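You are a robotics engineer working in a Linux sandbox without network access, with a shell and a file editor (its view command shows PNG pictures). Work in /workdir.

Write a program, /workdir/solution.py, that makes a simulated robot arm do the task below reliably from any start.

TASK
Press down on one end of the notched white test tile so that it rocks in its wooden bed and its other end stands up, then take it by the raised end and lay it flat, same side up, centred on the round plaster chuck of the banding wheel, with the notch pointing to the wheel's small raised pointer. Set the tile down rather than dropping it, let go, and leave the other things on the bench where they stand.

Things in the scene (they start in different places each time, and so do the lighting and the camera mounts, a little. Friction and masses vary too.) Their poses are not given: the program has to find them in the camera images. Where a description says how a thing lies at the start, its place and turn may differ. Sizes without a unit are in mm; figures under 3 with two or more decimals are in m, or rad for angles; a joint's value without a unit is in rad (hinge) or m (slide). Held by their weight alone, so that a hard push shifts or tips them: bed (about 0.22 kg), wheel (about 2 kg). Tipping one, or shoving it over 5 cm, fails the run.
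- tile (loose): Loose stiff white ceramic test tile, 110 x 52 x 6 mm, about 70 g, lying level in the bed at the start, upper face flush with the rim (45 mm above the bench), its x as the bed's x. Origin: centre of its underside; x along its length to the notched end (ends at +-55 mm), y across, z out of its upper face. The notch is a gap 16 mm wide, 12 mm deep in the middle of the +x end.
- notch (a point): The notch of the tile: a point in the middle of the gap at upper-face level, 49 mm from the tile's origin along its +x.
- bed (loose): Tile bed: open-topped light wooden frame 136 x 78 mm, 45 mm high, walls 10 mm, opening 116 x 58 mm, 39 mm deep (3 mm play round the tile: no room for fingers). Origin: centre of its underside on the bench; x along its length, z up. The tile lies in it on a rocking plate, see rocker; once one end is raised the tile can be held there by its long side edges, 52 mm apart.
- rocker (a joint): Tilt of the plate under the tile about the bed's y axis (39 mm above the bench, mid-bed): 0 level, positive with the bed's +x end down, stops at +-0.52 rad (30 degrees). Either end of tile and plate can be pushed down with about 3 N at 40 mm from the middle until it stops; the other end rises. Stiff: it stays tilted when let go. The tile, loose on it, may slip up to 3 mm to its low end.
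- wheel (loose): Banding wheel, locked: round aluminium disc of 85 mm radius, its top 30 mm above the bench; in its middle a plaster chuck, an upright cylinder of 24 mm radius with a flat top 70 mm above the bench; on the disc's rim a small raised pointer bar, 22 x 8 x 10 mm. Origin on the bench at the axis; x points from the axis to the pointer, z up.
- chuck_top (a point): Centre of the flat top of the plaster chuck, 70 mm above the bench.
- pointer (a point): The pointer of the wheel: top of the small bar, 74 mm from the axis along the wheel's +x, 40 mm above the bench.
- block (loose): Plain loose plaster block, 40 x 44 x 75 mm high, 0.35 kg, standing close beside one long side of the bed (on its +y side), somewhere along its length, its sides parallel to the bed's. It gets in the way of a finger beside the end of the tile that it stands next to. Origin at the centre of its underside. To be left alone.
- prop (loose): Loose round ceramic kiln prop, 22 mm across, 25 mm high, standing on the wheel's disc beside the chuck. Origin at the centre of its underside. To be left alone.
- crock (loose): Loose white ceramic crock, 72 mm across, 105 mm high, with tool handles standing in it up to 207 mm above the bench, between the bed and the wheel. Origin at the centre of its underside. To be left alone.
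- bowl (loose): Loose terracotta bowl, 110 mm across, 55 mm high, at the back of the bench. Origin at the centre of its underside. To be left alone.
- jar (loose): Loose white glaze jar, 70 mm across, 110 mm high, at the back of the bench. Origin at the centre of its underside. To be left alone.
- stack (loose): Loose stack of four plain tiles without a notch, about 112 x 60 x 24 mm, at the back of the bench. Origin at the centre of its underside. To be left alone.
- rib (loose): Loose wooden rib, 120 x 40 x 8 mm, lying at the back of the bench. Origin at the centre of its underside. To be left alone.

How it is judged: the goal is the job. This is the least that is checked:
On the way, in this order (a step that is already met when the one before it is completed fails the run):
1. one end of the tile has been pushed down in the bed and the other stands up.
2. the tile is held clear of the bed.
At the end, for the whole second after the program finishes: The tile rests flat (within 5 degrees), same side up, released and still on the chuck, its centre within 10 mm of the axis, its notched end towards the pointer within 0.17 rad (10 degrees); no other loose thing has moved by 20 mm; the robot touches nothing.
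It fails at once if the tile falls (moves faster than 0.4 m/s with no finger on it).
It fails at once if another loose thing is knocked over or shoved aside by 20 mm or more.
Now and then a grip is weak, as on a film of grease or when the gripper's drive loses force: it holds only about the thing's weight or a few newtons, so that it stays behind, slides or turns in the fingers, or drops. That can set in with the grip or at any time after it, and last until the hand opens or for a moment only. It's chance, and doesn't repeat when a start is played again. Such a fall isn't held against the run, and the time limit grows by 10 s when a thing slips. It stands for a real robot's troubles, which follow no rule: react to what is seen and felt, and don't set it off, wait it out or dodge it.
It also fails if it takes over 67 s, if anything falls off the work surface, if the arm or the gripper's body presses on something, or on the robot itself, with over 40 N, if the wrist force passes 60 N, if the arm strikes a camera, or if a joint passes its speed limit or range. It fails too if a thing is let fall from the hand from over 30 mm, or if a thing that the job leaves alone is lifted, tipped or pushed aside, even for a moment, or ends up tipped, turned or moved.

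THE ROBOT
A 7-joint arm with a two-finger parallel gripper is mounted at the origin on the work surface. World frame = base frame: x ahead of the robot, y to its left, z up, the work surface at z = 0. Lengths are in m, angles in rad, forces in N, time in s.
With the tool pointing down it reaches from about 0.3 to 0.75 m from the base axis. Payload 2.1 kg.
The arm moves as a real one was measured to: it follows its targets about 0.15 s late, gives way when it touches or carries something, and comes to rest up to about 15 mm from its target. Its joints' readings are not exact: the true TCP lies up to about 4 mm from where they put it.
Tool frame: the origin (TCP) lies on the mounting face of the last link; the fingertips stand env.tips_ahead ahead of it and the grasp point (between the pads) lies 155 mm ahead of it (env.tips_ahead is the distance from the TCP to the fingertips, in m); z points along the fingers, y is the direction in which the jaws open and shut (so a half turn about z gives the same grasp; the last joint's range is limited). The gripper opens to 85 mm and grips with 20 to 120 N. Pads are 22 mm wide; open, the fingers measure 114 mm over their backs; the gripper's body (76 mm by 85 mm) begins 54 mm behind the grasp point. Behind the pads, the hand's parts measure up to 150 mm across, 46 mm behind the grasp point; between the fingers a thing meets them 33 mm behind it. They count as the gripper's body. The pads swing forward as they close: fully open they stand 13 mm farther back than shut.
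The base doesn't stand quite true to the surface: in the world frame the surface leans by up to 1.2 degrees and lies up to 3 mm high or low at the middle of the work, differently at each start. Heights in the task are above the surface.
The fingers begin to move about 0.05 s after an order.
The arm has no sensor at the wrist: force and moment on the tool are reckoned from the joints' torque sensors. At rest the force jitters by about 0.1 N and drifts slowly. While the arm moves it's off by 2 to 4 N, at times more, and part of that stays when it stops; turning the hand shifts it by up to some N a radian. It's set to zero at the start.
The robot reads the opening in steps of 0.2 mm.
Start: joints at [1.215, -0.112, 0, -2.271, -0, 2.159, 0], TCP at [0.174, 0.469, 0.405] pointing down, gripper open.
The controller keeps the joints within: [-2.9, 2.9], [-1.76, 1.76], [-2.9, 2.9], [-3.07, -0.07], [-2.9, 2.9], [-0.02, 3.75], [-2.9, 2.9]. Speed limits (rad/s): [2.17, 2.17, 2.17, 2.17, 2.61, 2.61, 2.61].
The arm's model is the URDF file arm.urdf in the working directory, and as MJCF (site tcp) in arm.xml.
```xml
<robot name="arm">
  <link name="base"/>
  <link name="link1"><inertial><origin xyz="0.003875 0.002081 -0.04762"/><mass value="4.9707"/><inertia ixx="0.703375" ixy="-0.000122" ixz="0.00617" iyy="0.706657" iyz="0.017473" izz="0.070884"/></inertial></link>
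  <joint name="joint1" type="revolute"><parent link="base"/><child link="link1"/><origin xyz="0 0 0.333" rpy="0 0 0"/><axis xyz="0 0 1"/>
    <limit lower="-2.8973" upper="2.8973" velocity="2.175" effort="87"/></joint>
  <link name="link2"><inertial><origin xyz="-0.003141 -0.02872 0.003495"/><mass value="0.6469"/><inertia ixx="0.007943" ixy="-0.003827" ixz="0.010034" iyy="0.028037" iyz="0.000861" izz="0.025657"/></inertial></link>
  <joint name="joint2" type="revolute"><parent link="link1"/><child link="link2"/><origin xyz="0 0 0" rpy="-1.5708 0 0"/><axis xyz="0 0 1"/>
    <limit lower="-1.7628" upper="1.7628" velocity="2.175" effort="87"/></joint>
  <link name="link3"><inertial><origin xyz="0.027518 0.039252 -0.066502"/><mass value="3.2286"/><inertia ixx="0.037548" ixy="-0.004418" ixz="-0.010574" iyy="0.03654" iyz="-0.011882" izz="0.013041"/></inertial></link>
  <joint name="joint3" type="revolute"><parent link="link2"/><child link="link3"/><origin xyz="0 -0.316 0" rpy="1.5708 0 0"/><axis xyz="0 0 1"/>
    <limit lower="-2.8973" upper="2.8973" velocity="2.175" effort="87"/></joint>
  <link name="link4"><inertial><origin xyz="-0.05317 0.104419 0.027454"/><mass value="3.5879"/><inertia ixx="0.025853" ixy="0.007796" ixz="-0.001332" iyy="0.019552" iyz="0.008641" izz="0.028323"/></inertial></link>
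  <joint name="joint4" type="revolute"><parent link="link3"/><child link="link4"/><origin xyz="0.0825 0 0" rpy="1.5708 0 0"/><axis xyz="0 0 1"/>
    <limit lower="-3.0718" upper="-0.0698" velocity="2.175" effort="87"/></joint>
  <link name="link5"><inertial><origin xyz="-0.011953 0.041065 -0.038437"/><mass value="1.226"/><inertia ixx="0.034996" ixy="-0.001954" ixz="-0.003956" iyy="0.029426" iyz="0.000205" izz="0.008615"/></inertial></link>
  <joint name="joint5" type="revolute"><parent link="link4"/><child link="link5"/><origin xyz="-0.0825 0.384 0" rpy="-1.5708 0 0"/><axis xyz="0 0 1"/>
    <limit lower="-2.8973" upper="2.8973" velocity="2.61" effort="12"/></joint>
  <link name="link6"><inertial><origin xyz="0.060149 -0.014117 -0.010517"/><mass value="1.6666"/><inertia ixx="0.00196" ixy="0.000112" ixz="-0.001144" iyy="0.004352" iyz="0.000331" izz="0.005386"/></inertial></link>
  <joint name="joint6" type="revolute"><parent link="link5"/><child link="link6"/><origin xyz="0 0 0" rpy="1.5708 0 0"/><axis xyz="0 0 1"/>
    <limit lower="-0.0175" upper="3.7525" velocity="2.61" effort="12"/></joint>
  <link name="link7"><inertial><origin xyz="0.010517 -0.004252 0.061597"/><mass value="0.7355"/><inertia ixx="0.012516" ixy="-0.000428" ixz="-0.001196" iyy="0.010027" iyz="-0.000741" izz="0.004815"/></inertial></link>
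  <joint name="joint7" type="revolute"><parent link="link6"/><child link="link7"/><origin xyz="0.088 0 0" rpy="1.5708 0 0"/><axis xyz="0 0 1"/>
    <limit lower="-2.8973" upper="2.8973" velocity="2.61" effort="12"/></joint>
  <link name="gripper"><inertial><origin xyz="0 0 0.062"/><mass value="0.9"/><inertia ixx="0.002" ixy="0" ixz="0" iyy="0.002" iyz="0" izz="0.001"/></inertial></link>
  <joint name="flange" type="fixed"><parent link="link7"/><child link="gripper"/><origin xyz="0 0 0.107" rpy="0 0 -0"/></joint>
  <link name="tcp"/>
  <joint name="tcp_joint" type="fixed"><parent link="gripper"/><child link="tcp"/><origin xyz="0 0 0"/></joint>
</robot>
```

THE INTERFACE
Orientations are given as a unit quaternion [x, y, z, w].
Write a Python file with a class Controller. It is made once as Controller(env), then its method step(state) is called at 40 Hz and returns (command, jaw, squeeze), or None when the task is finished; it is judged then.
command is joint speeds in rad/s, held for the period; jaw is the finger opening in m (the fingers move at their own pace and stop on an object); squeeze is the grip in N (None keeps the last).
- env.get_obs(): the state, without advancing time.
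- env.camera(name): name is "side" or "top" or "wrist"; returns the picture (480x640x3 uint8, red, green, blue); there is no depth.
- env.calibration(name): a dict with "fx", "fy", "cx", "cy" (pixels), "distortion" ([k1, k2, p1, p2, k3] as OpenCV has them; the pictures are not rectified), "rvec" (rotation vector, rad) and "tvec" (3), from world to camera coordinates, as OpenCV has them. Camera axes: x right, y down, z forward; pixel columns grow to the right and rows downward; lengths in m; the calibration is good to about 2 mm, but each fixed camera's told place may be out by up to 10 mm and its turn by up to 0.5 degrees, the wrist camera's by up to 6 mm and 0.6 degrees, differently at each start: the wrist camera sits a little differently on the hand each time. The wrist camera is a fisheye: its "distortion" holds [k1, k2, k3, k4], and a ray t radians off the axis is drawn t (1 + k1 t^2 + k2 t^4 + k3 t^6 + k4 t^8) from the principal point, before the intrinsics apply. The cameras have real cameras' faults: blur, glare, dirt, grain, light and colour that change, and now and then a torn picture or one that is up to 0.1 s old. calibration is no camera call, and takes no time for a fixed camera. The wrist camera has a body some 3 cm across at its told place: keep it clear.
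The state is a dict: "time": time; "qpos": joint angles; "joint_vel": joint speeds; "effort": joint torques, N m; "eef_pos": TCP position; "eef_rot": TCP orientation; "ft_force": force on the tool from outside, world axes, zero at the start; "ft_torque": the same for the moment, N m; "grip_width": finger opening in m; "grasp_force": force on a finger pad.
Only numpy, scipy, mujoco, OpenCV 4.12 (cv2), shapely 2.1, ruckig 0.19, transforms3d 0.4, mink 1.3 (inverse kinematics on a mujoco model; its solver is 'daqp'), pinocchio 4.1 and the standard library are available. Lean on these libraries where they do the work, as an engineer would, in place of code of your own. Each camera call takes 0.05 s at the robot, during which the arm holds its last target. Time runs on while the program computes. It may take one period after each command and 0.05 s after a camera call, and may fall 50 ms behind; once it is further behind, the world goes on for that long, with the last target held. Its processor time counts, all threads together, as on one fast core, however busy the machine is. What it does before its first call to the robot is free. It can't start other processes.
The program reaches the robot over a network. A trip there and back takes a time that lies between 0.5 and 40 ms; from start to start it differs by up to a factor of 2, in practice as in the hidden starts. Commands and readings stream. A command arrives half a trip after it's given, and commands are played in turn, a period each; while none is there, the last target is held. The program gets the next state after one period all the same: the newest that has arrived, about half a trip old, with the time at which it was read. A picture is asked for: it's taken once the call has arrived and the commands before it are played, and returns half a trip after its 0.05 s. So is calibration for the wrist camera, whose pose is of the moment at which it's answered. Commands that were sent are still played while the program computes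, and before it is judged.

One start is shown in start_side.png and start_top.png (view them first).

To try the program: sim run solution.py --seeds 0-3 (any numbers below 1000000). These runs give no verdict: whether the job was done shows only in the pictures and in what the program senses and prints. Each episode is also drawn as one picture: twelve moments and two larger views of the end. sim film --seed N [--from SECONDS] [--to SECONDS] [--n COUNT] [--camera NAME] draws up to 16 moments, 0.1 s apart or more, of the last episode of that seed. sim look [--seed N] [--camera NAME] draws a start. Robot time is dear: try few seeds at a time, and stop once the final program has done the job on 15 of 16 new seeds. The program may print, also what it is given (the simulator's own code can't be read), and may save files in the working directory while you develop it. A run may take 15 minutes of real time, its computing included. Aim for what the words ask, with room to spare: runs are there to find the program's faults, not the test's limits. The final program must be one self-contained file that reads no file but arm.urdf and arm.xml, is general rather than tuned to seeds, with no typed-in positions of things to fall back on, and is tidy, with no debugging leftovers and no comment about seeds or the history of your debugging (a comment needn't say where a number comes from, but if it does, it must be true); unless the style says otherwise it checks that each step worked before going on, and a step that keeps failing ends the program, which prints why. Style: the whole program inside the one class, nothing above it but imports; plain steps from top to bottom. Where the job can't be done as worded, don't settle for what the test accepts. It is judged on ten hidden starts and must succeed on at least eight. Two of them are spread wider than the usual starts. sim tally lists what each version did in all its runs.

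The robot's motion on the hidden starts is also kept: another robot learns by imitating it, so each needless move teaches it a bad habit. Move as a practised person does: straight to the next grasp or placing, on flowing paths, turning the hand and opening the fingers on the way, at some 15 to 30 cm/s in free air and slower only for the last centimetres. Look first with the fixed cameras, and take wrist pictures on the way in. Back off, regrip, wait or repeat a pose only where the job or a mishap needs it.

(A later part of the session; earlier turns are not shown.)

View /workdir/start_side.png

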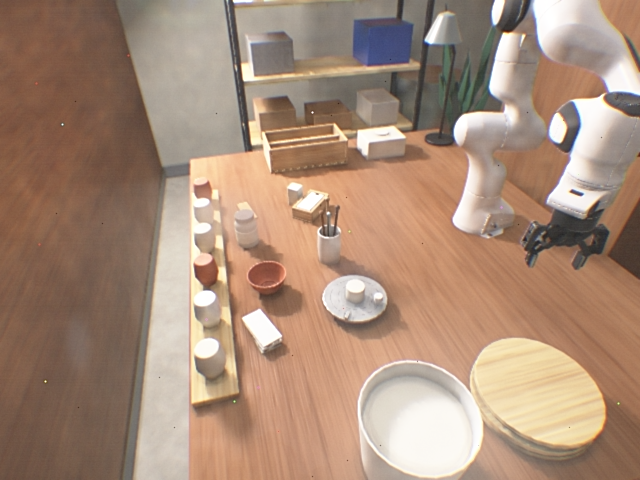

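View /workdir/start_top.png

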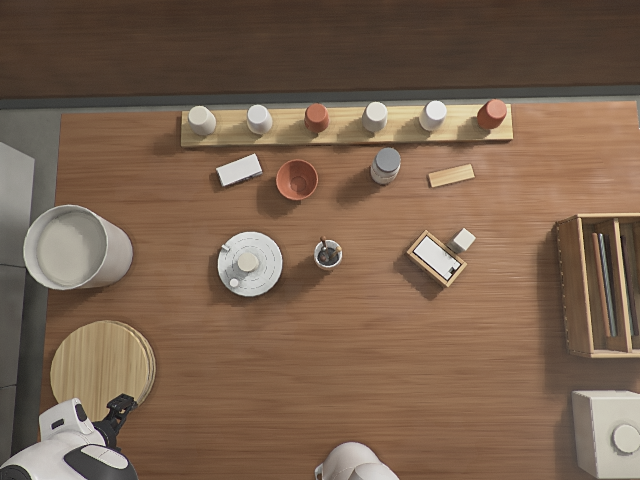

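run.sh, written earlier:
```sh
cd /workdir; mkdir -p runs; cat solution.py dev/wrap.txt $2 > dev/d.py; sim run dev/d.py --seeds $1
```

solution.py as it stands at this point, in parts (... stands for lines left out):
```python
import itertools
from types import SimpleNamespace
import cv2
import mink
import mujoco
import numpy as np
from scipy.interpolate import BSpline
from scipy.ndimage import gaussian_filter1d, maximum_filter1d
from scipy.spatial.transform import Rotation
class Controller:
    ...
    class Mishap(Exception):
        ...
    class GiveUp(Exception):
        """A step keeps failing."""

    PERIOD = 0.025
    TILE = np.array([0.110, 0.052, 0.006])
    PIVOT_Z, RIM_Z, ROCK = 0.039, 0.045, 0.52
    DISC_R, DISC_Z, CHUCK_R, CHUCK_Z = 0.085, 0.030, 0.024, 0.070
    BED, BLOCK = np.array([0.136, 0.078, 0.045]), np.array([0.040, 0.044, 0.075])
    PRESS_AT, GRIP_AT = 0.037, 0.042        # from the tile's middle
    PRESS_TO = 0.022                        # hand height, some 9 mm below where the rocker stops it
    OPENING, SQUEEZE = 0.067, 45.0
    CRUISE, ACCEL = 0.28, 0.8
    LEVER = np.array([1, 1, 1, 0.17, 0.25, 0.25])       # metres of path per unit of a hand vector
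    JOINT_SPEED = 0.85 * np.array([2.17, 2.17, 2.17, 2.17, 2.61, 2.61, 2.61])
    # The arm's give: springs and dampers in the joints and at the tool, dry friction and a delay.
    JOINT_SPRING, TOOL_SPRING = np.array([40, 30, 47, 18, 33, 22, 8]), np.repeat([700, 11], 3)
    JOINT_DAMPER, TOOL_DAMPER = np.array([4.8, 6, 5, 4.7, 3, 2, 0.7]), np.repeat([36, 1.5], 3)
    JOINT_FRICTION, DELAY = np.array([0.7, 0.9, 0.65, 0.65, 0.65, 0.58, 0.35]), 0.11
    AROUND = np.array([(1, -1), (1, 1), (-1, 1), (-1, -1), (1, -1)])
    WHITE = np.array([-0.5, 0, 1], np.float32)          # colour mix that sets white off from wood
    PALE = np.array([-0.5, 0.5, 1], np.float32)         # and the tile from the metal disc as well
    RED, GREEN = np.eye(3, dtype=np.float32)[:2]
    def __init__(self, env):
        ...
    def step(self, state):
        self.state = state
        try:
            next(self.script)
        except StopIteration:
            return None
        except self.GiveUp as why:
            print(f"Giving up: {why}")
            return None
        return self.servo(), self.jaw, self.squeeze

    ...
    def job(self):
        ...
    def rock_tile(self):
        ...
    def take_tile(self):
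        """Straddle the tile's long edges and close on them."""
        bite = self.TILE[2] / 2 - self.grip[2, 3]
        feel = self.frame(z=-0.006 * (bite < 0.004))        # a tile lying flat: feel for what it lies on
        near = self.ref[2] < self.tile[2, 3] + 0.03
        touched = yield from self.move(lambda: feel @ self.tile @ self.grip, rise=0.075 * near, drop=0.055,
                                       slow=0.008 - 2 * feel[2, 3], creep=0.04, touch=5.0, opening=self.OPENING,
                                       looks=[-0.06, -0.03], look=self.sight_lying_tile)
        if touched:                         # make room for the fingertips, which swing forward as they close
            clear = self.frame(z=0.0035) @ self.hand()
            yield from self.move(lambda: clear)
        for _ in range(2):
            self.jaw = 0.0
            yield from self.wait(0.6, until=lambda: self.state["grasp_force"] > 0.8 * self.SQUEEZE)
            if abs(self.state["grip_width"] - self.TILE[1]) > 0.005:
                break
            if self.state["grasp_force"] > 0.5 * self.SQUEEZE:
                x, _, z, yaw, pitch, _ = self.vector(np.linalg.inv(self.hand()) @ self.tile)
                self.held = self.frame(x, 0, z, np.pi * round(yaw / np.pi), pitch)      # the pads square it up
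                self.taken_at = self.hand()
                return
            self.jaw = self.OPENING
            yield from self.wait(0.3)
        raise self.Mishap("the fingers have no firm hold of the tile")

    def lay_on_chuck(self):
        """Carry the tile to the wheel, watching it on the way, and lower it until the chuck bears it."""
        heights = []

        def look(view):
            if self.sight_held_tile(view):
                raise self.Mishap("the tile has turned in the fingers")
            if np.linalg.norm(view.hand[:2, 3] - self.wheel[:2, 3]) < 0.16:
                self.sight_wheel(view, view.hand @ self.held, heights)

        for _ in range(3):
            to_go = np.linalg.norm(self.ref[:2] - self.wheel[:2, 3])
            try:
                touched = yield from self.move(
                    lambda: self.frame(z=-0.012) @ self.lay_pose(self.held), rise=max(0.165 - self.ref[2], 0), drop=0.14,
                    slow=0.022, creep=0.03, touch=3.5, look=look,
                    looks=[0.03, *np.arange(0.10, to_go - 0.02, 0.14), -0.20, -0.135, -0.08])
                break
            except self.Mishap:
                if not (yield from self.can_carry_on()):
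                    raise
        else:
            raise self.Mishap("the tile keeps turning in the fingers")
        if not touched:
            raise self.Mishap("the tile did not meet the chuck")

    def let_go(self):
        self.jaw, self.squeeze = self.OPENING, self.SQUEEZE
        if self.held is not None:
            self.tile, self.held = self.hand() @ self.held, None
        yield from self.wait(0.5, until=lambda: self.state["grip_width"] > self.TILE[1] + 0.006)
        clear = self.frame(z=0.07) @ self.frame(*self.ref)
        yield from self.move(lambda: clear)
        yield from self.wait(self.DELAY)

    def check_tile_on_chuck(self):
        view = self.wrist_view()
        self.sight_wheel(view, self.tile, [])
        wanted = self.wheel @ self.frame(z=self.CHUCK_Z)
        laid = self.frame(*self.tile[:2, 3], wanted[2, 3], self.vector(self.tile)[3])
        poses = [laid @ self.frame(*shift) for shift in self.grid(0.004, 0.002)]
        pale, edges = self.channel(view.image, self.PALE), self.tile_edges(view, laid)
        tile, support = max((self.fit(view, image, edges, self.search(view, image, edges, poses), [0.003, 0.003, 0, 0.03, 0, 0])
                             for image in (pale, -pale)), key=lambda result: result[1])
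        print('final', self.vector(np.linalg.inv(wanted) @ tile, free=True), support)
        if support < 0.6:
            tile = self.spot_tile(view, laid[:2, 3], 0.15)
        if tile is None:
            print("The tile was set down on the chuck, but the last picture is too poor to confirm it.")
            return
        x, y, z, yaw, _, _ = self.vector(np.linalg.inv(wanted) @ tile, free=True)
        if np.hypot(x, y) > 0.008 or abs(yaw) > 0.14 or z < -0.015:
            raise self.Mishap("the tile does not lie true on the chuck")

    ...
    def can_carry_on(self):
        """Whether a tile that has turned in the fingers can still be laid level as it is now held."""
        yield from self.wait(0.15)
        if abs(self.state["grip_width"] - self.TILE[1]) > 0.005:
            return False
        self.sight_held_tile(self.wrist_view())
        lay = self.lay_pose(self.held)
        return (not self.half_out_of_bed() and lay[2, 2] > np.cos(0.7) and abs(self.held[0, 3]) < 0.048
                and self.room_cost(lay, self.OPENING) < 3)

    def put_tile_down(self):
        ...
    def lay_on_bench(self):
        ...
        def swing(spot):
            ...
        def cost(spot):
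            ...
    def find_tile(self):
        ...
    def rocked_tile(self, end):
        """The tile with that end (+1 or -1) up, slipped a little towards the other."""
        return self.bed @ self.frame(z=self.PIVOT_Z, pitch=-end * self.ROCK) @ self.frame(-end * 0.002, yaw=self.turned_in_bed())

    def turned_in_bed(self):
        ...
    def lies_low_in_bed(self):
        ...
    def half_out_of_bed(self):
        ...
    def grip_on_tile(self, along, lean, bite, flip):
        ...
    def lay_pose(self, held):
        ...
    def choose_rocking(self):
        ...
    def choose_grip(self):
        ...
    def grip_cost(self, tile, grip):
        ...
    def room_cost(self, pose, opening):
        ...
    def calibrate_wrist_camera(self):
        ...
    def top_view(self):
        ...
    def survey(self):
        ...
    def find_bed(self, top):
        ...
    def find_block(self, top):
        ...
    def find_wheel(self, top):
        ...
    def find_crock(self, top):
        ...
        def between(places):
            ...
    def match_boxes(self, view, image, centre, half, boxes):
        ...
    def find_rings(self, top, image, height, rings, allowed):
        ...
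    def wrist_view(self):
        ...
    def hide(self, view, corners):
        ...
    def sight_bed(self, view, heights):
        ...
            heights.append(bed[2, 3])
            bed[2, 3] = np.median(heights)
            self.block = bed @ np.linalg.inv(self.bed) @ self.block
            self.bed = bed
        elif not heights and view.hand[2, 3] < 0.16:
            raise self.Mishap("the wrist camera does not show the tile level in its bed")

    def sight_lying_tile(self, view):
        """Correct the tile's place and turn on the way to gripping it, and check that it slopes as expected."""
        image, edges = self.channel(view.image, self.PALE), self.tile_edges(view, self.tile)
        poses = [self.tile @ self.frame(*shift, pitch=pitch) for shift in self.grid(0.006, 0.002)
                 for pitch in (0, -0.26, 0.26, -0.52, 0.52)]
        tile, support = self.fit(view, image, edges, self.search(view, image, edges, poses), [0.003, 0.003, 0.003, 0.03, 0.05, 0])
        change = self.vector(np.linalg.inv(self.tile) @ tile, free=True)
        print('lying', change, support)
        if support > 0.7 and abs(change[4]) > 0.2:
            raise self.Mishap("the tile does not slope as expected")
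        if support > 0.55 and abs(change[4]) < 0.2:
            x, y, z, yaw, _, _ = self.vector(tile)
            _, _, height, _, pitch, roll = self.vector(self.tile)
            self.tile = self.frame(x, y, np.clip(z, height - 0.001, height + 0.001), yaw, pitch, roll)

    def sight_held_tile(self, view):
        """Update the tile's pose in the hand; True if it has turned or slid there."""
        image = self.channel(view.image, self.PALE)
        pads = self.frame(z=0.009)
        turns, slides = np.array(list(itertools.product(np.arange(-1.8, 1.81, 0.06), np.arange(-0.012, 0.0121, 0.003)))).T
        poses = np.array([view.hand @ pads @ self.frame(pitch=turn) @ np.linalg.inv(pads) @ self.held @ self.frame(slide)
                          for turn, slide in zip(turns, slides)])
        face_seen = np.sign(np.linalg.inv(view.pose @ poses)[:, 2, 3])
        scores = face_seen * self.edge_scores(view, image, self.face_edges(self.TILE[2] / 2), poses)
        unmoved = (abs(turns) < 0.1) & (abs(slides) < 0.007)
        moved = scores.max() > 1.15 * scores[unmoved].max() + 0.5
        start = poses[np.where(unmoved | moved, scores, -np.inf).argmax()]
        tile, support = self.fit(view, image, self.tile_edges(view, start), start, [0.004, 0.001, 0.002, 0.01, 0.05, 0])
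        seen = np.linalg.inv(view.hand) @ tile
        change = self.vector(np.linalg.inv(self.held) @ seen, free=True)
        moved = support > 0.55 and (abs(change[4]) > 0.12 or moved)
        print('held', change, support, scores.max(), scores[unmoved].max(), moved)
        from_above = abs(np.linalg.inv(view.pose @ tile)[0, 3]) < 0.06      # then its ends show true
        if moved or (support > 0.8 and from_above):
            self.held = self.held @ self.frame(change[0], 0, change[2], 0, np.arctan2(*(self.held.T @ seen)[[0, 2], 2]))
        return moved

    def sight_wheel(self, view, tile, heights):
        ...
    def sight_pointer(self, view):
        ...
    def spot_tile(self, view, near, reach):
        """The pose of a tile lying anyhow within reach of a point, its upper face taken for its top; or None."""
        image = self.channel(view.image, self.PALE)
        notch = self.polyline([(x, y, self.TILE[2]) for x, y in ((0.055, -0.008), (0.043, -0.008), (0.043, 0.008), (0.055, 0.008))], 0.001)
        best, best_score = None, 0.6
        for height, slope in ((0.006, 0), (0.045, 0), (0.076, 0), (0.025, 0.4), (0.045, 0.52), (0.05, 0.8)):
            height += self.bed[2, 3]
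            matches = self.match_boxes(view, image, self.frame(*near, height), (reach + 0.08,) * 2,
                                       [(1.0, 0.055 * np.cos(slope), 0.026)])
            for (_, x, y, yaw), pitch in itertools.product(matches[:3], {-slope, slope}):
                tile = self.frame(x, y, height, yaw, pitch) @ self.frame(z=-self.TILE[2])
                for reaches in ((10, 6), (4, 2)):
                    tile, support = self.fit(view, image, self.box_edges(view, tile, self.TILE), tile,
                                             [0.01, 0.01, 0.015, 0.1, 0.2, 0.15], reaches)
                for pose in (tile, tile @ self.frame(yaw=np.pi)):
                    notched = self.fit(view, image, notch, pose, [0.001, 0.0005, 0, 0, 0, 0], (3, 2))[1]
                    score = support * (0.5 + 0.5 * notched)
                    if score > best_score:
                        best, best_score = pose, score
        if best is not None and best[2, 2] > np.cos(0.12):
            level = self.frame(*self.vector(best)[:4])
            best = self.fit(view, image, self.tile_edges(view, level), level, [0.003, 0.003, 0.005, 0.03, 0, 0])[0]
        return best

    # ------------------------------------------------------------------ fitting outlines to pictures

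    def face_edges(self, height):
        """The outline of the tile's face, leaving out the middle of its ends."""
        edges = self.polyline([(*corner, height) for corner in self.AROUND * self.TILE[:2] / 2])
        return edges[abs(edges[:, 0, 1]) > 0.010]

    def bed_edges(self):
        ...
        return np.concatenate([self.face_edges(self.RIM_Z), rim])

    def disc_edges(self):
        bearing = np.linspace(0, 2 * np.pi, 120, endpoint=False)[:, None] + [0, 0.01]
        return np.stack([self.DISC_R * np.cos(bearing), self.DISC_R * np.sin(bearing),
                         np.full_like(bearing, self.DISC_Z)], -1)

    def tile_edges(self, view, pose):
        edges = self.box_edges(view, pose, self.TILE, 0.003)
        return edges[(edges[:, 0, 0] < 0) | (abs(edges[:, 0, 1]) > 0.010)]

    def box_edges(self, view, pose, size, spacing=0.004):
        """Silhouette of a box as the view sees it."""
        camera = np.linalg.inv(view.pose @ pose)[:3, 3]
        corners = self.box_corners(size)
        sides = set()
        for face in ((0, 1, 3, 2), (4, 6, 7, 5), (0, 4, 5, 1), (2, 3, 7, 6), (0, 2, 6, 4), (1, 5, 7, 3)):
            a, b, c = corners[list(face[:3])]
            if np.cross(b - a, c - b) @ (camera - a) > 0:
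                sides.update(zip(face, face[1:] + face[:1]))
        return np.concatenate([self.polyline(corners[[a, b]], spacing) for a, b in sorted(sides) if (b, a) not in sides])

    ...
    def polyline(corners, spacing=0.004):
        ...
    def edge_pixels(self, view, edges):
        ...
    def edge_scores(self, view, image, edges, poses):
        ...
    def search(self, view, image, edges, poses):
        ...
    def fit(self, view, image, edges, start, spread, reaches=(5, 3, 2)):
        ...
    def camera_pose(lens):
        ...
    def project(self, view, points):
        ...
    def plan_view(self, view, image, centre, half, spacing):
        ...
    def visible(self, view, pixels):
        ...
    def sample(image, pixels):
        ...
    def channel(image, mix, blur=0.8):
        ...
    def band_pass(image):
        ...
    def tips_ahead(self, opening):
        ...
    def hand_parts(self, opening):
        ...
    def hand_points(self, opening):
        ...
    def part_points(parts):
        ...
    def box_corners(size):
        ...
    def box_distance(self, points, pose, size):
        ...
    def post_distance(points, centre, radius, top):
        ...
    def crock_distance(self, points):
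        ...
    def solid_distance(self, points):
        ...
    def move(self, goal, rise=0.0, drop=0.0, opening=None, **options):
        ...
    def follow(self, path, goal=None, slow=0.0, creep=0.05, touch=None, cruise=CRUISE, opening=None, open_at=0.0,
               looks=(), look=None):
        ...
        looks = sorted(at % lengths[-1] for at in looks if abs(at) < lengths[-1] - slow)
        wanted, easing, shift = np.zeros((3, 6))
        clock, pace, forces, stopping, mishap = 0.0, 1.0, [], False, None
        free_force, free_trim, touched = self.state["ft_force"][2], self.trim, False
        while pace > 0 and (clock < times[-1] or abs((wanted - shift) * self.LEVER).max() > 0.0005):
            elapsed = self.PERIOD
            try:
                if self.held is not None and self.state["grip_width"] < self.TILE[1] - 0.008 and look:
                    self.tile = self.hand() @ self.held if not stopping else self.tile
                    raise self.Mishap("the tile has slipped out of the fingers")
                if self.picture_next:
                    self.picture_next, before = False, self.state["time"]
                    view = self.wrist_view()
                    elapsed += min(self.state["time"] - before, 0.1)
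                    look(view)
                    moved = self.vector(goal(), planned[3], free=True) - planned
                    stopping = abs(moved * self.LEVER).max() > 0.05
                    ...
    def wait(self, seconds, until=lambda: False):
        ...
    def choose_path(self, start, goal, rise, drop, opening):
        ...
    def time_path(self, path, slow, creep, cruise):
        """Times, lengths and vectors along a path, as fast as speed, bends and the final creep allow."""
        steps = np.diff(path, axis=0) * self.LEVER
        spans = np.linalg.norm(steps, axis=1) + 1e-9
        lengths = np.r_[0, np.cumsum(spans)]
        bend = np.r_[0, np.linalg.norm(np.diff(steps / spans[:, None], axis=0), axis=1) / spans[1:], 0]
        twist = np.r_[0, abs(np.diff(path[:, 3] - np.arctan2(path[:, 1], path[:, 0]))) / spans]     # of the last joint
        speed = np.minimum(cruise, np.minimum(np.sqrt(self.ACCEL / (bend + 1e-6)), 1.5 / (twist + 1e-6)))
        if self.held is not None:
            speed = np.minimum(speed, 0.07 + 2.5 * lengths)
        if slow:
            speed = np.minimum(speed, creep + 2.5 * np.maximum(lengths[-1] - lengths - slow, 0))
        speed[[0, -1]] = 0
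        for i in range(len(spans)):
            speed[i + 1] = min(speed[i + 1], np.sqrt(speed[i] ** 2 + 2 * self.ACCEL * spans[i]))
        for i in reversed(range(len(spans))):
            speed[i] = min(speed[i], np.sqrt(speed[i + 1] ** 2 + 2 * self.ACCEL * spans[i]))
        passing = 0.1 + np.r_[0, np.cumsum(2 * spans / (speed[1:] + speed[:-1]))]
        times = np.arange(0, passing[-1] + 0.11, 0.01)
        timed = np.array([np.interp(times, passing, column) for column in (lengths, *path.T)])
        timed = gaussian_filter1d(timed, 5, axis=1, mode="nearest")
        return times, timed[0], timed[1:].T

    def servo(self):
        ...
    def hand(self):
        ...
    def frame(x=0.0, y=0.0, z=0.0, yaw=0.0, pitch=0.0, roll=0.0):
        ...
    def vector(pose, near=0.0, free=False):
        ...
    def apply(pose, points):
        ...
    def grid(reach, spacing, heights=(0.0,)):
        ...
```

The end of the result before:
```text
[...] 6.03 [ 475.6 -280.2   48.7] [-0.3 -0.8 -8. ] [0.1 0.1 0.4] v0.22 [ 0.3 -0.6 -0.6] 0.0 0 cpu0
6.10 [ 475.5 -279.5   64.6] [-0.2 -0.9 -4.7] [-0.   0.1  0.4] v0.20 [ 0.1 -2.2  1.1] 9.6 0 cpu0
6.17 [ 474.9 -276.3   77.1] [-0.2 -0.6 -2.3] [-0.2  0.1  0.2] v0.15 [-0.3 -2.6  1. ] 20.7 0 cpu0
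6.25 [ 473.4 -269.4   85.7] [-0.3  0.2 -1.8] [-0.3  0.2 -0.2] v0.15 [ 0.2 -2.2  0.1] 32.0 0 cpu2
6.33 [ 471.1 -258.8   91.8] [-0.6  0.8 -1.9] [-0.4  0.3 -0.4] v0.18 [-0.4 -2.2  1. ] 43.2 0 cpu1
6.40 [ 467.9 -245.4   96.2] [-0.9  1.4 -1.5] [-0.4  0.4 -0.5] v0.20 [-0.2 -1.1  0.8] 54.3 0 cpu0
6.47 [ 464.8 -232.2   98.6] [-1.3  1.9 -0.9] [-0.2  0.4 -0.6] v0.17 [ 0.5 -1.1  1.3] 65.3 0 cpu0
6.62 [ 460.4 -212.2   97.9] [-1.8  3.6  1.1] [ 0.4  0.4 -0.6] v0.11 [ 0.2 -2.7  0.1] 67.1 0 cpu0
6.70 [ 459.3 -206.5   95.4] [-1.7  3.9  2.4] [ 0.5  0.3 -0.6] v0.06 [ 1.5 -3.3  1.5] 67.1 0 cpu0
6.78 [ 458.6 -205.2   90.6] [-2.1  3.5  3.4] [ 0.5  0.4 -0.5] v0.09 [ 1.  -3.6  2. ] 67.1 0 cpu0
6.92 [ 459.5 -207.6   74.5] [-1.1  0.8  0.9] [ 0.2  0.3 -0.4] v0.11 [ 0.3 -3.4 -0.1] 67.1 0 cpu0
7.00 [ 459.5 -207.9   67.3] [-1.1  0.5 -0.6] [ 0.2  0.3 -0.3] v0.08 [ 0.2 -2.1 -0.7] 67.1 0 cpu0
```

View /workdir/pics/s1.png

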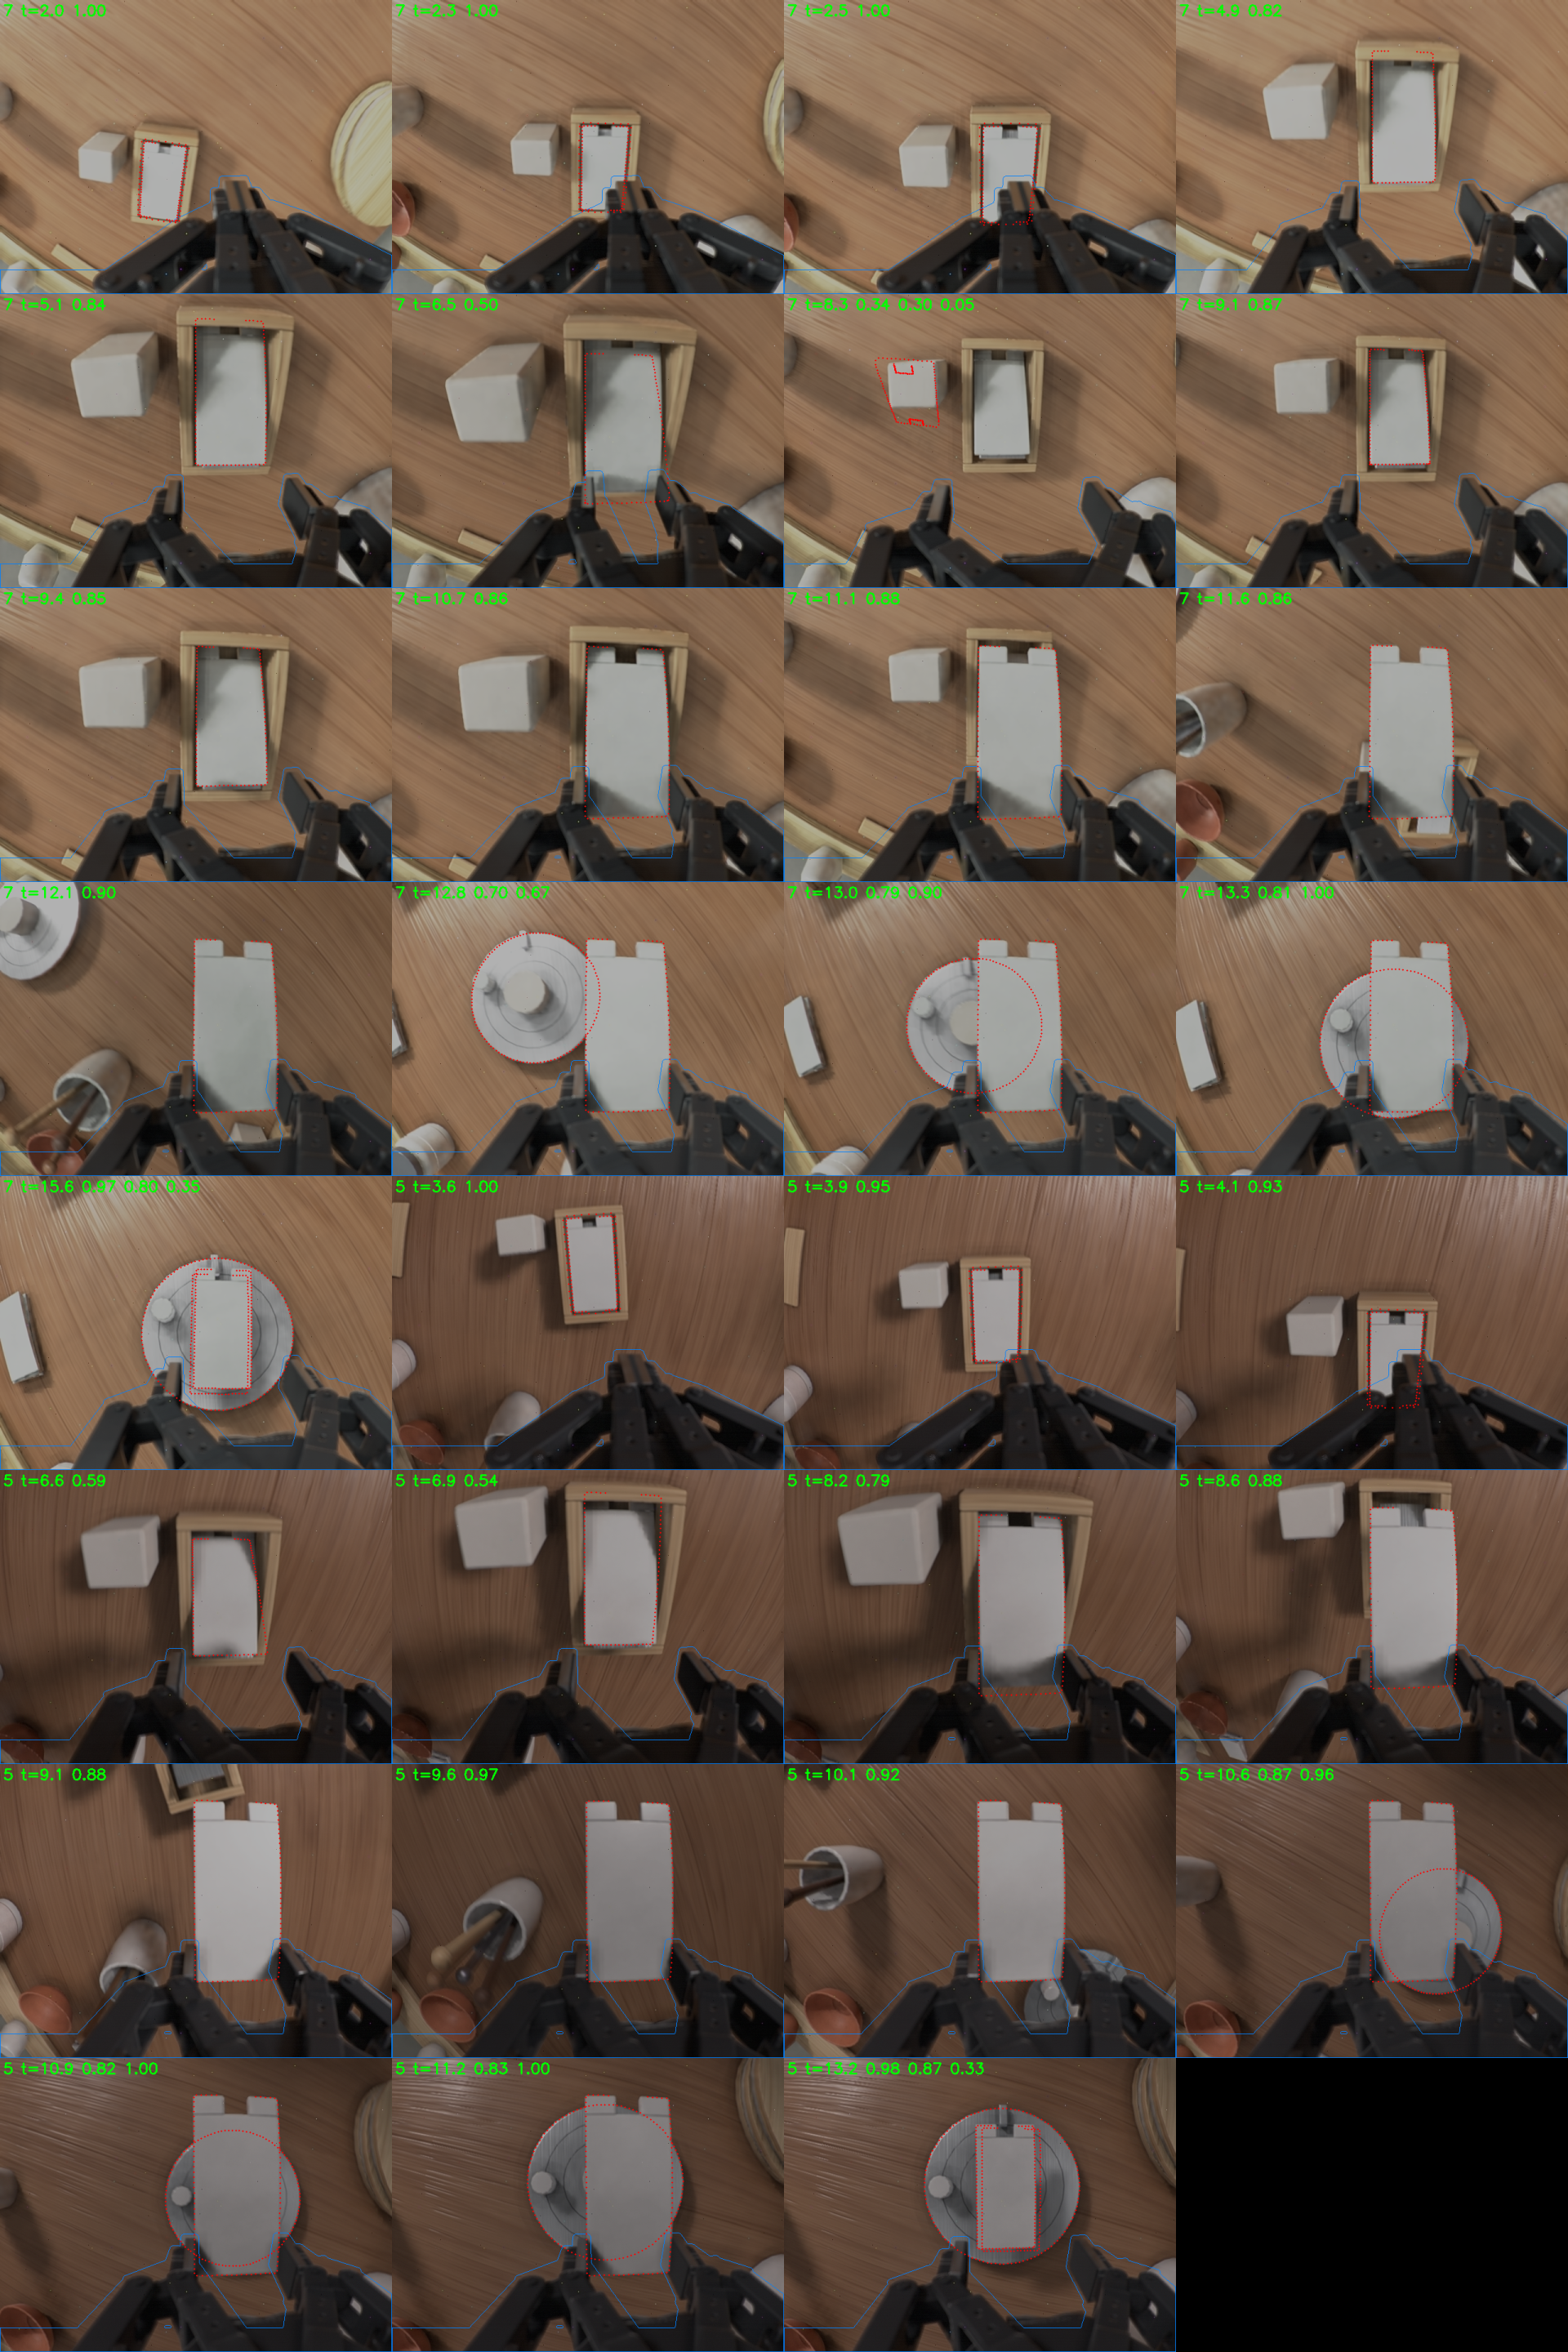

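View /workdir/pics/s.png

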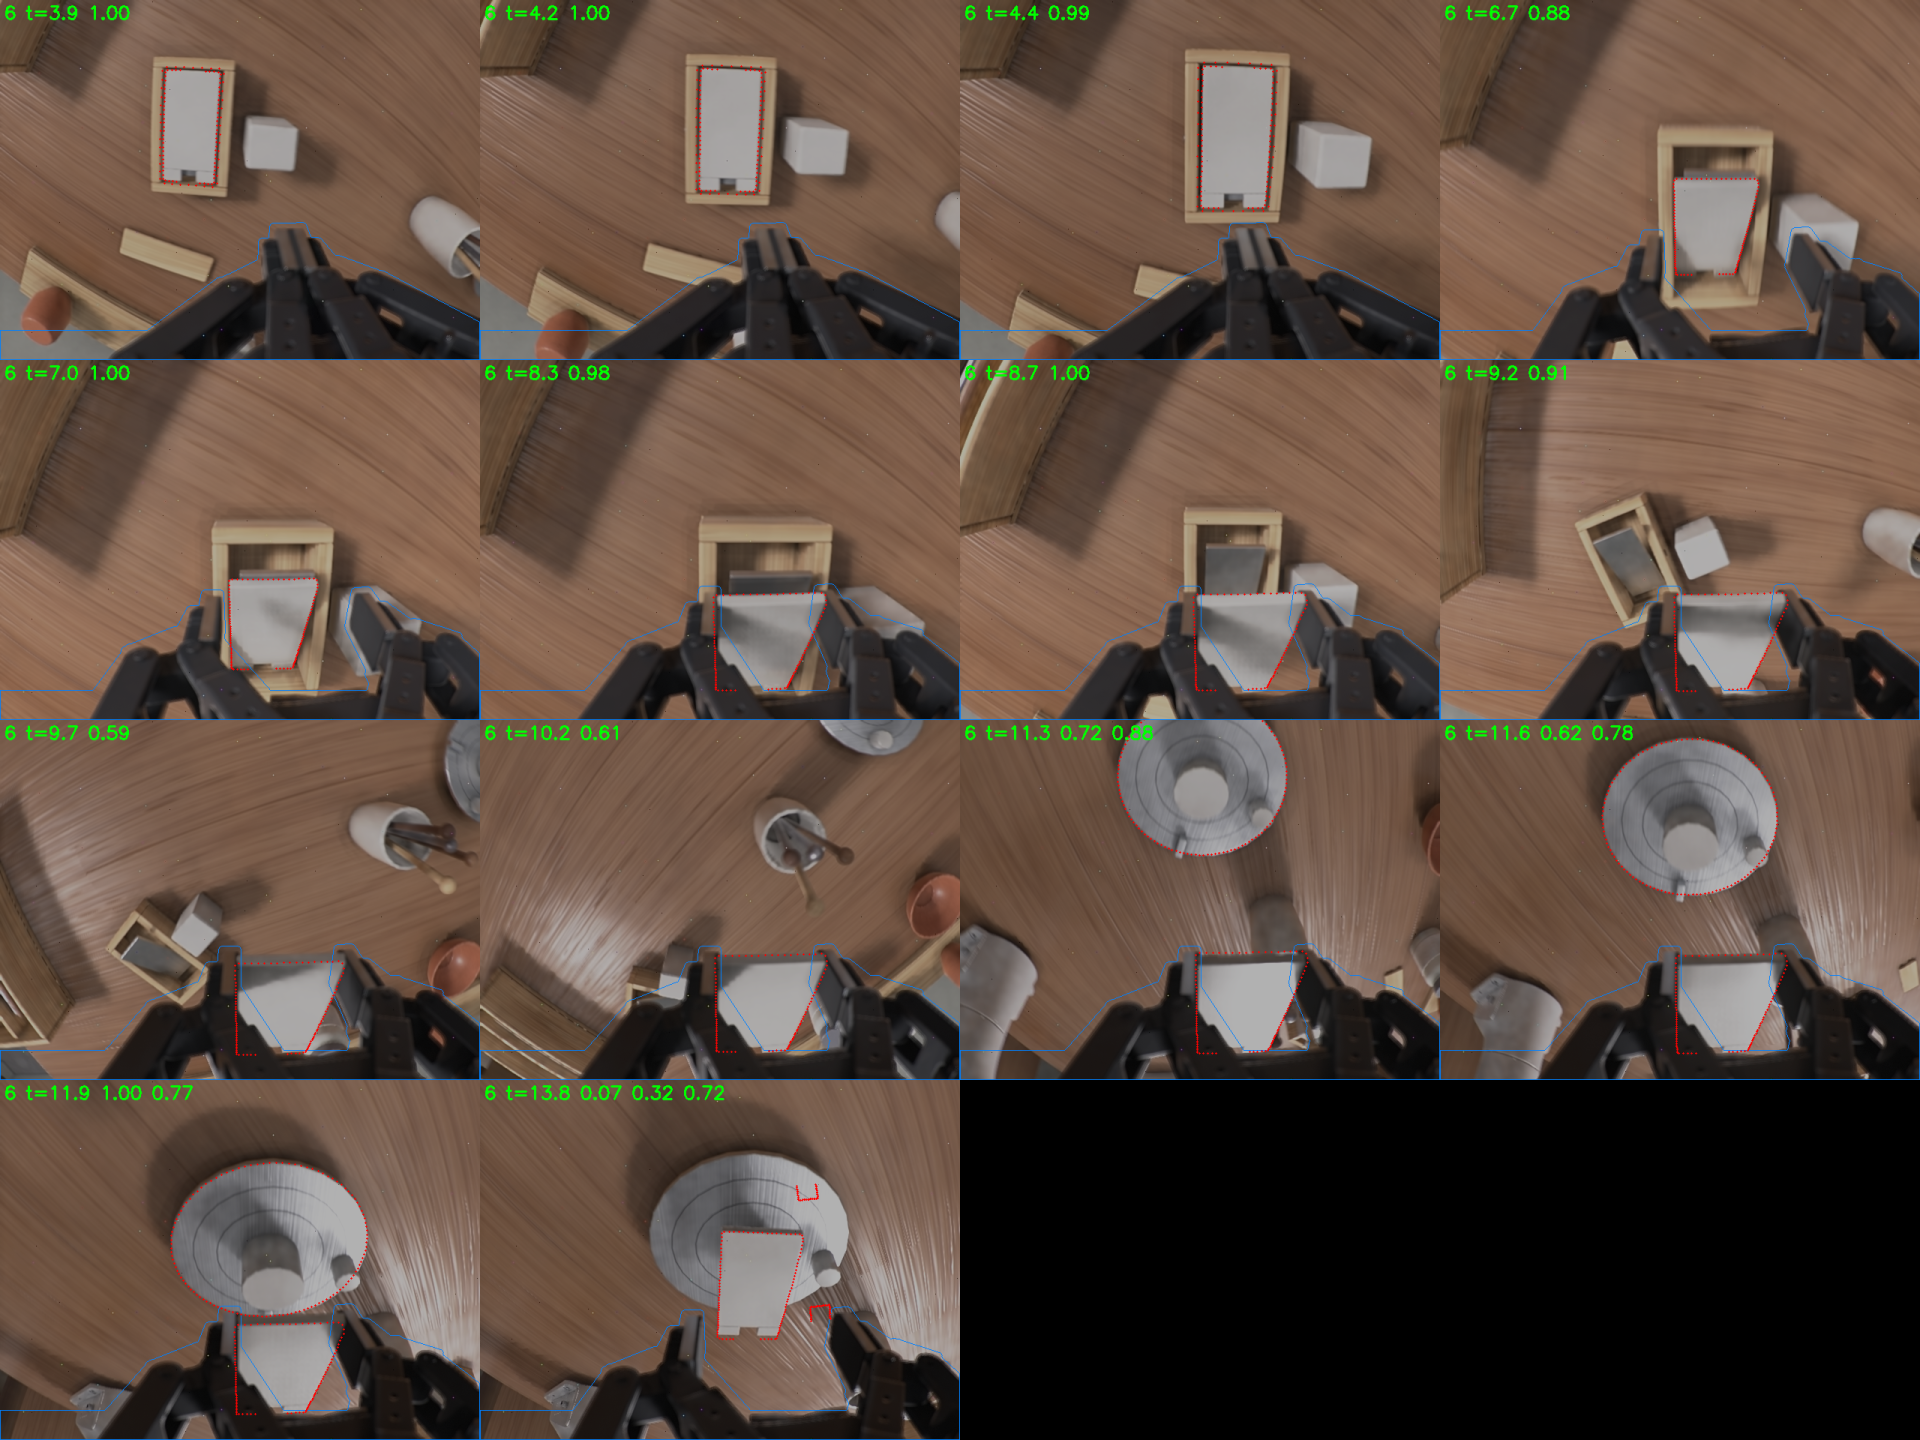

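```bash
cd /workdir; python - <<'E'
s=open('solution.py').read()
def between(a,b,new):
    global s
    i=s.index(a);j=s.index(b,i);s=s[:i]+new+s[j:]
def rep(a,b):
    global s
    assert a in s,a
    s=s.replace(a,b)
rep("PRESS_AT, GRIP_AT = 0.037, 0.042","PRESS_AT, GRIP_AT = 0.035, 0.042")
rep("PRESS_TO = 0.022                        # hand height, some 9 mm below","PRESS_TO = 0.020                        # hand height, about 10 mm below")
rep("self.frame(-end * 0.002, yaw","self.frame(-end * 0.003, yaw")
rep("    BED, BLOCK =","    BEVEL = 0.0004                          # rounded edges make things look this much smaller\n    BED, BLOCK =")
between("    def sight_lying_tile(","    def sight_held_tile",'''    def sight_lying_tile(self, view):
        """Correct the tile's place and turn on the way to gripping it, and check that it has not stayed level."""
        image = self.channel(view.image, self.PALE)
        poses = [self.tile @ self.frame(*shift) for shift in self.grid(0.007, 0.001)]
        tile, support = self.fit_tile(view, image, poses, [0.003, 0.003, 0.002, 0.03, 0.02, 0])
        print('lying', self.vector(np.linalg.inv(self.tile) @ tile, free=True), support)
        if support > 0.6:
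            x, y, z, yaw, _, _ = self.vector(tile)
            _, _, height, _, pitch, roll = self.vector(self.tile)
            self.tile = self.frame(x, y, np.clip(z, height - 0.0012, height + 0.0012), yaw, pitch, roll)
        elif self.fit(view, self.channel(view.image, self.GREEN), self.bed_edges(), self.bed, [0.003] * 3 + [0.02, 0, 0])[1] > 0.85:
            raise self.Mishap("the tile still lies level in its bed")

''')
rep("""        start = poses[np.where(unmoved | moved, scores, -np.inf).argmax()]
        tile, support = self.fit(view, image, self.tile_edges(view, start), start, [0.004, 0.001, 0.002, 0.01, 0.05, 0])
""","""        start = poses[np.where(unmoved | moved, scores, -np.inf).argmax()]
        tile, support = self.fit_tile(view, image, [start @ self.frame(x) for x in np.arange(-3, 4) * 0.0015],
                                      [0.004, 0.001, 0.002, 0.01, 0.05, 0])
""")
rep("""        pale, edges = self.channel(view.image, self.PALE), self.tile_edges(view, laid)
        tile, support = max((self.fit(view, image, edges, self.search(view, image, edges, poses), [0.003, 0.003, 0, 0.03, 0, 0])
                             for image in (pale, -pale)), key=lambda result: result[1])
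""","""        pale = self.channel(view.image, self.PALE)
        tile, support = max((self.fit_tile(view, image, poses, [0.003, 0.003, 0.002, 0.03, 0, 0]) for image in (pale, -pale)),
                            key=lambda result: result[1])
""")
rep("best = self.fit(view, image, self.tile_edges(view, level), level, [0.003, 0.003, 0.005, 0.03, 0, 0])[0]","best = self.fit_tile(view, image, [level], [0.003, 0.003, 0.005, 0.03, 0, 0])[0]")
rep("self.box_edges(view, tile, self.TILE), tile,","self.box_edges(view, tile, self.TILE - 2 * self.BEVEL), tile,")
between("    def tile_edges(","    def box_edges",'''    def fit_tile(self, view, image, poses, spread):
        """Fit the tile from the best of some poses: by its silhouette or, where its sides are dark, by its face."""
        pose = poses[len(poses) // 2]
        silhouette = self.box_edges(view, pose, self.TILE - 2 * self.BEVEL, 0.003)
        silhouette = silhouette[(silhouette[:, 0, 0] < 0) | (abs(silhouette[:, 0, 1]) > 0.010)]
        from_above = np.linalg.inv(view.pose @ pose)[2, 3] > 0
        face = self.face_edges(self.TILE[2], self.BEVEL) if from_above else self.face_edges(0.0, self.BEVEL)[:, ::-1]
        fits = []
        for edges in (silhouette, face):
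            points = self.apply(pose, edges[:, 0])
            sunk = (self.box_distance(points, self.bed, self.BED) < 0) & (points[:, 2] < self.bed[2, 3] + self.RIM_Z - 0.012)
            edges = edges[~sunk] if sunk.mean() < 0.6 else edges        # what is deep in the bed lies in shadow
            fits.append(self.fit(view, image, edges, self.search(view, image, edges, poses), spread))
        return max(fits, key=lambda result: result[1])

''')
rep("def face_edges(self, height):","def face_edges(self, height, inset=0.0):")
rep("self.AROUND * self.TILE[:2] / 2]","self.AROUND * (self.TILE[:2] / 2 - inset)]")
rep("""        return np.stack([self.DISC_R * np.cos(bearing), self.DISC_R * np.sin(bearing),
                         np.full_like(bearing, self.DISC_Z)], -1)""","""        radius = self.DISC_R - 2 * self.BEVEL
        return np.stack([radius * np.cos(bearing), radius * np.sin(bearing), np.full_like(bearing, self.DISC_Z)], -1)""")
rep("""                if self.held is not None and self.state["grip_width"] < self.TILE[1] - 0.008 and look:
                    self.tile = self.hand() @ self.held if not stopping else self.tile
                    raise self.Mishap("the tile has slipped out of the fingers")
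""","""                if look and self.held is not None and not self.holds_firmly():
                    raise self.Mishap("the grip has given way")
""")
rep("""        if abs(self.state["grip_width"] - self.TILE[1]) > 0.005:
            return False
""","""        if not self.holds_firmly():
            return False
""")
rep("""            if abs(self.state["grip_width"] - self.TILE[1]) > 0.005:
                break
            if self.state["grasp_force"] > 0.5 * self.SQUEEZE:
""","""            if self.holds_firmly():
""")
rep("""            self.jaw = self.OPENING
            yield from self.wait(0.3)
""","""            if self.state["grip_width"] < self.TILE[1] - 0.005:
                break
            self.jaw = self.OPENING
            yield from self.wait(0.3)
""")
rep("    def lay_on_chuck(self):",'''    def holds_firmly(self):
        return abs(self.state["grip_width"] - self.TILE[1]) < 0.005 and self.state["grasp_force"] > 0.3 * self.SQUEEZE

    def lay_on_chuck(self):''')
rep("""        self.state = state
        try:""","""        self.state = state
        if self.held is not None and state["grip_width"] > self.TILE[1] - 0.005:
            self.tile = self.hand() @ self.held
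        try:""")
rep("""        self.jaw, self.squeeze = self.OPENING, self.SQUEEZE
        if self.held is not None:
            self.tile, self.held = self.hand() @ self.held, None
""","""        self.jaw, self.squeeze, self.held = self.OPENING, self.SQUEEZE, None
""")
rep("np.sqrt(self.ACCEL / (bend + 1e-6))","np.sqrt(0.7 * self.ACCEL / (bend + 1e-6))")
open('solution.py','w').write(s)
E
cat > dev/inj.txt <<'E'

Wrapped = Controller
class Controller(Wrapped):
    t0=None
    def step(s, st):
        jaw,after,dur,fake=eval(open('/workdir/dev/mode').read())
        if s.t0 is None and s.held is not None: s.t0=st['time']
        on=s.t0 is not None and s.t0+after<st['time']<s.t0+after+dur and not getattr(s,'over',0)
        if s.t0 is not None and s.jaw>0: s.over=1
        if on and fake: s.holds_firmly=lambda: abs(s.state['grip_width']-.052)<.005
        r=super().step(st)
        return r if r is None or not on else (r[0],max(jaw,r[1]),r[2])
E
echo "0.0518,1.3,0.25,1" > dev/mode; sh dev/run.sh 2 dev/inj.txt;  echo "0.058,1.5,0.3,0" > dev/mode; sh dev/run.sh 5 dev/inj.txt
```

```text
seed 2: ran (12.76 s, 0.26 s of it while the program computed)
  peaks (forces smoothed over 0.04 s; joint_speed as a share of its limit): {'wrist_N': 22.47, 'joint_speed': 0.45}
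  printed:
      ptr 195 6.2 1.5 -> 195.0
    bed [ 0.4516  0.2142  0.0056 -2.5659  0.      0.    ] 1.0
    bed [ 0.4525  0.2133  0.004  -2.5762  0.      0.    ] 1.0
    bed [ 0.4518  0.2148  0.0021 -2.5759  0.      0.    ] 0.9726027397260274
    lying [ 0.0023 -0.0019 -0.0003 -0.0066  0.0022  0.    ] 1.0
    lying [ 0.0015 -0.0006  0.0005 -0.0012  0.0047  0.    ] 1.0
    held [-0.0061  0.0007 -0.0007 -0.0005  0.0144 -0.    ] 0.84 5.064623514811198 5.064623514811198 False
    held [ 0.0054  0.0007  0.0003  0.0008 -0.0029 -0.    ] 0.8846153846153846 6.403390207598286 6.403390207598286 False
    held [ 0.0001  0.0008  0.0002  0.0033 -0.0359 -0.    ] 0.961038961038961 5.9976673741494455 5.9976673741494455 False
    held [-0.0026  0.0008 -0.0041  0.0028  0.1055  0.0002] 0.8076923076923077 6.5490944154800905 5.450229767830141 False
    held [ 0.0017  0.0007 -0.0006  0.0002  0.0374  0.    ] 0.8076923076923077 6.7213740194997476 6.7213740194997476 False
    wheel [ 0.4319 -0.3277 -0.0031 -2.8798  0.      0.    ] 0.7833333333333333
      ptr 193 8.0 0.7 -> 194.0
    held [-0.0002  0.0007  0.0002 -0.0003 -0.0035  0.    ] 0.8076923076923077 6.327174663543701 6.327174663543701 False
    wheel [ 0.4304 -0.3286 -0.0021 -2.8972  0.      0.    ] 0.8804347826086957
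      ptr 193 5.5 2.3 -> 194.0
    held [ 0.0016  0.0007  0.0005  0.001  -0.0049 -0.    ] 0.76 5.476736745526714 5.476736745526714 False
    wheel [ 0.4329 -0.3324 -0.0072 -2.8972  0.      0.    ] 0.9607843137254902
      ptr 207 1.8 0.6 -> 194.0
    held [ 0.0018  0.0006 -0.     -0.0011 -0.0042  0.    ] 0.8533333333333334 5.3617145169165825 5.3617145169165825 False
    wheel [ 0.4344 -0.327  -0.0059 -2.8972  0.      0.    ] 1.0
      ptr 246 0.9 0.6 -> 194.0
    wheel [ 0.4339 -0.3269 -0.0048 -2.8972  0.      0.    ] 0.9734513274336283
      ptr 253 0.8 0.7 -> 194.0
    final [-0.0009  0.0012  0.0036 -0.0056  0.      0.    ] 0.98989898989899
    log 8
seed 2 drawn, picture: /workdir/pics/film_11_2.png
1 run
seed 5: ran (28.32 s, 1.03 s of it while the program computed)
  peaks (forces smoothed over 0.04 s; joint_speed as a share of its limit): {'wrist_N': 16.77, 'joint_speed': 0.63}
  printed:
      ptr 195 7.5 1.4 -> 195.0
    bed [ 0.4673 -0.2469 -0.002  -1.3588  0.      0.    ] 1.0
    bed [ 0.468  -0.2454 -0.0048 -1.3569  0.      0.    ] 0.9270833333333334
    bed [ 0.4682 -0.2429 -0.0046 -1.3582  0.      0.    ] 0.95
    lying [ 0.0016  0.0018  0.0006 -0.0012  0.0028  0.    ] 0.8307692307692308
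    lying [ 0.0006 -0.0001 -0.0004  0.0017  0.0003  0.    ] 0.9772727272727273
    held [-0.006   0.0004 -0.0012  0.0018  0.0173  0.    ] 0.82 5.945400895743535 5.945400895743535 False
    held [ 0.0051  0.0005  0.0012  0.0044  0.0017 -0.    ] 0.9038461538461539 6.8327317237854 6.8327317237854 False
    held [-0.0001  0.0006  0.0004  0.0034 -0.0038 -0.    ] 0.9019607843137255 7.224745750427246 7.224745750427246 False
    9.6 s: the grip has given way
    found [ 0.419  -0.0613  0.0045 -1.6638  0.      0.    ] False
    lying [-0.0017  0.0014 -0.0038  0.007  -0.0075  0.    ] 1.0
    lying [-0.0011 -0.0001 -0.003   0.001  -0.0054 -0.    ] 1.0
    held [ 0.0008  0.0003 -0.0018 -0.0042  0.0027  0.    ] 0.875 5.826470057169597 5.826470057169597 False
    held [ 0.      0.0003 -0.0012 -0.0026  0.0018  0.    ] 0.8363636363636363 5.553632736206055 5.553632736206055 False
    held [ 0.0005  0.0004 -0.0002 -0.0009 -0.0016  0.    ] 0.8727272727272727 5.462324778238933 5.462324778238933 False
    held [ 0.0006  0.0004 -0.0003 -0.0003 -0.0057  0.    ] 0.8909090909090909 5.81831423441569 5.81831423441569 False
    held [ 0.0015  0.0005 -0.0009 -0.0004  0.0035  0.    ] 0.7435897435897436 4.768723169962565 4.768723169962565 False
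    wheel [0.4437 0.3541 0.0062 3.4034 0.     0.    ] 1.0
      ptr 143 0.4 0.3 -> 195.0
    held [-0.0002  0.0006 -0.0005  0.0001  0.006  -0.    ] 0.8518518518518519 3.8517491022745767 3.8517491022745767 False
    wheel [0.4442 0.3551 0.0047 3.4034 0.     0.    ] 1.0
      ptr 189 7.2 2.7 -> 195.0
    held [ 0.0004  0.0006 -0.0006  0.0003  0.0076 -0.    ] 0.8363636363636363 3.4377530415852866 3.4377530415852866 False
    wheel [0.4423 0.3558 0.0041 3.4034 0.     0.    ] 0.9878048780487805
      ptr 190 5.2 1.9 -> 190.0
    wheel [0.4424 0.356  0.0046 3.3161 0.     0.    ] 0.979381443298969
      ptr 190 5.8 1.9 -> 190.0
    final [-0.0011  0.0005  0.0025 -0.0075  0.      0.    ] 0.9714285714285714
    log 9
seed 5 drawn, picture: /workdir/pics/film_12_5.png
1 run
```

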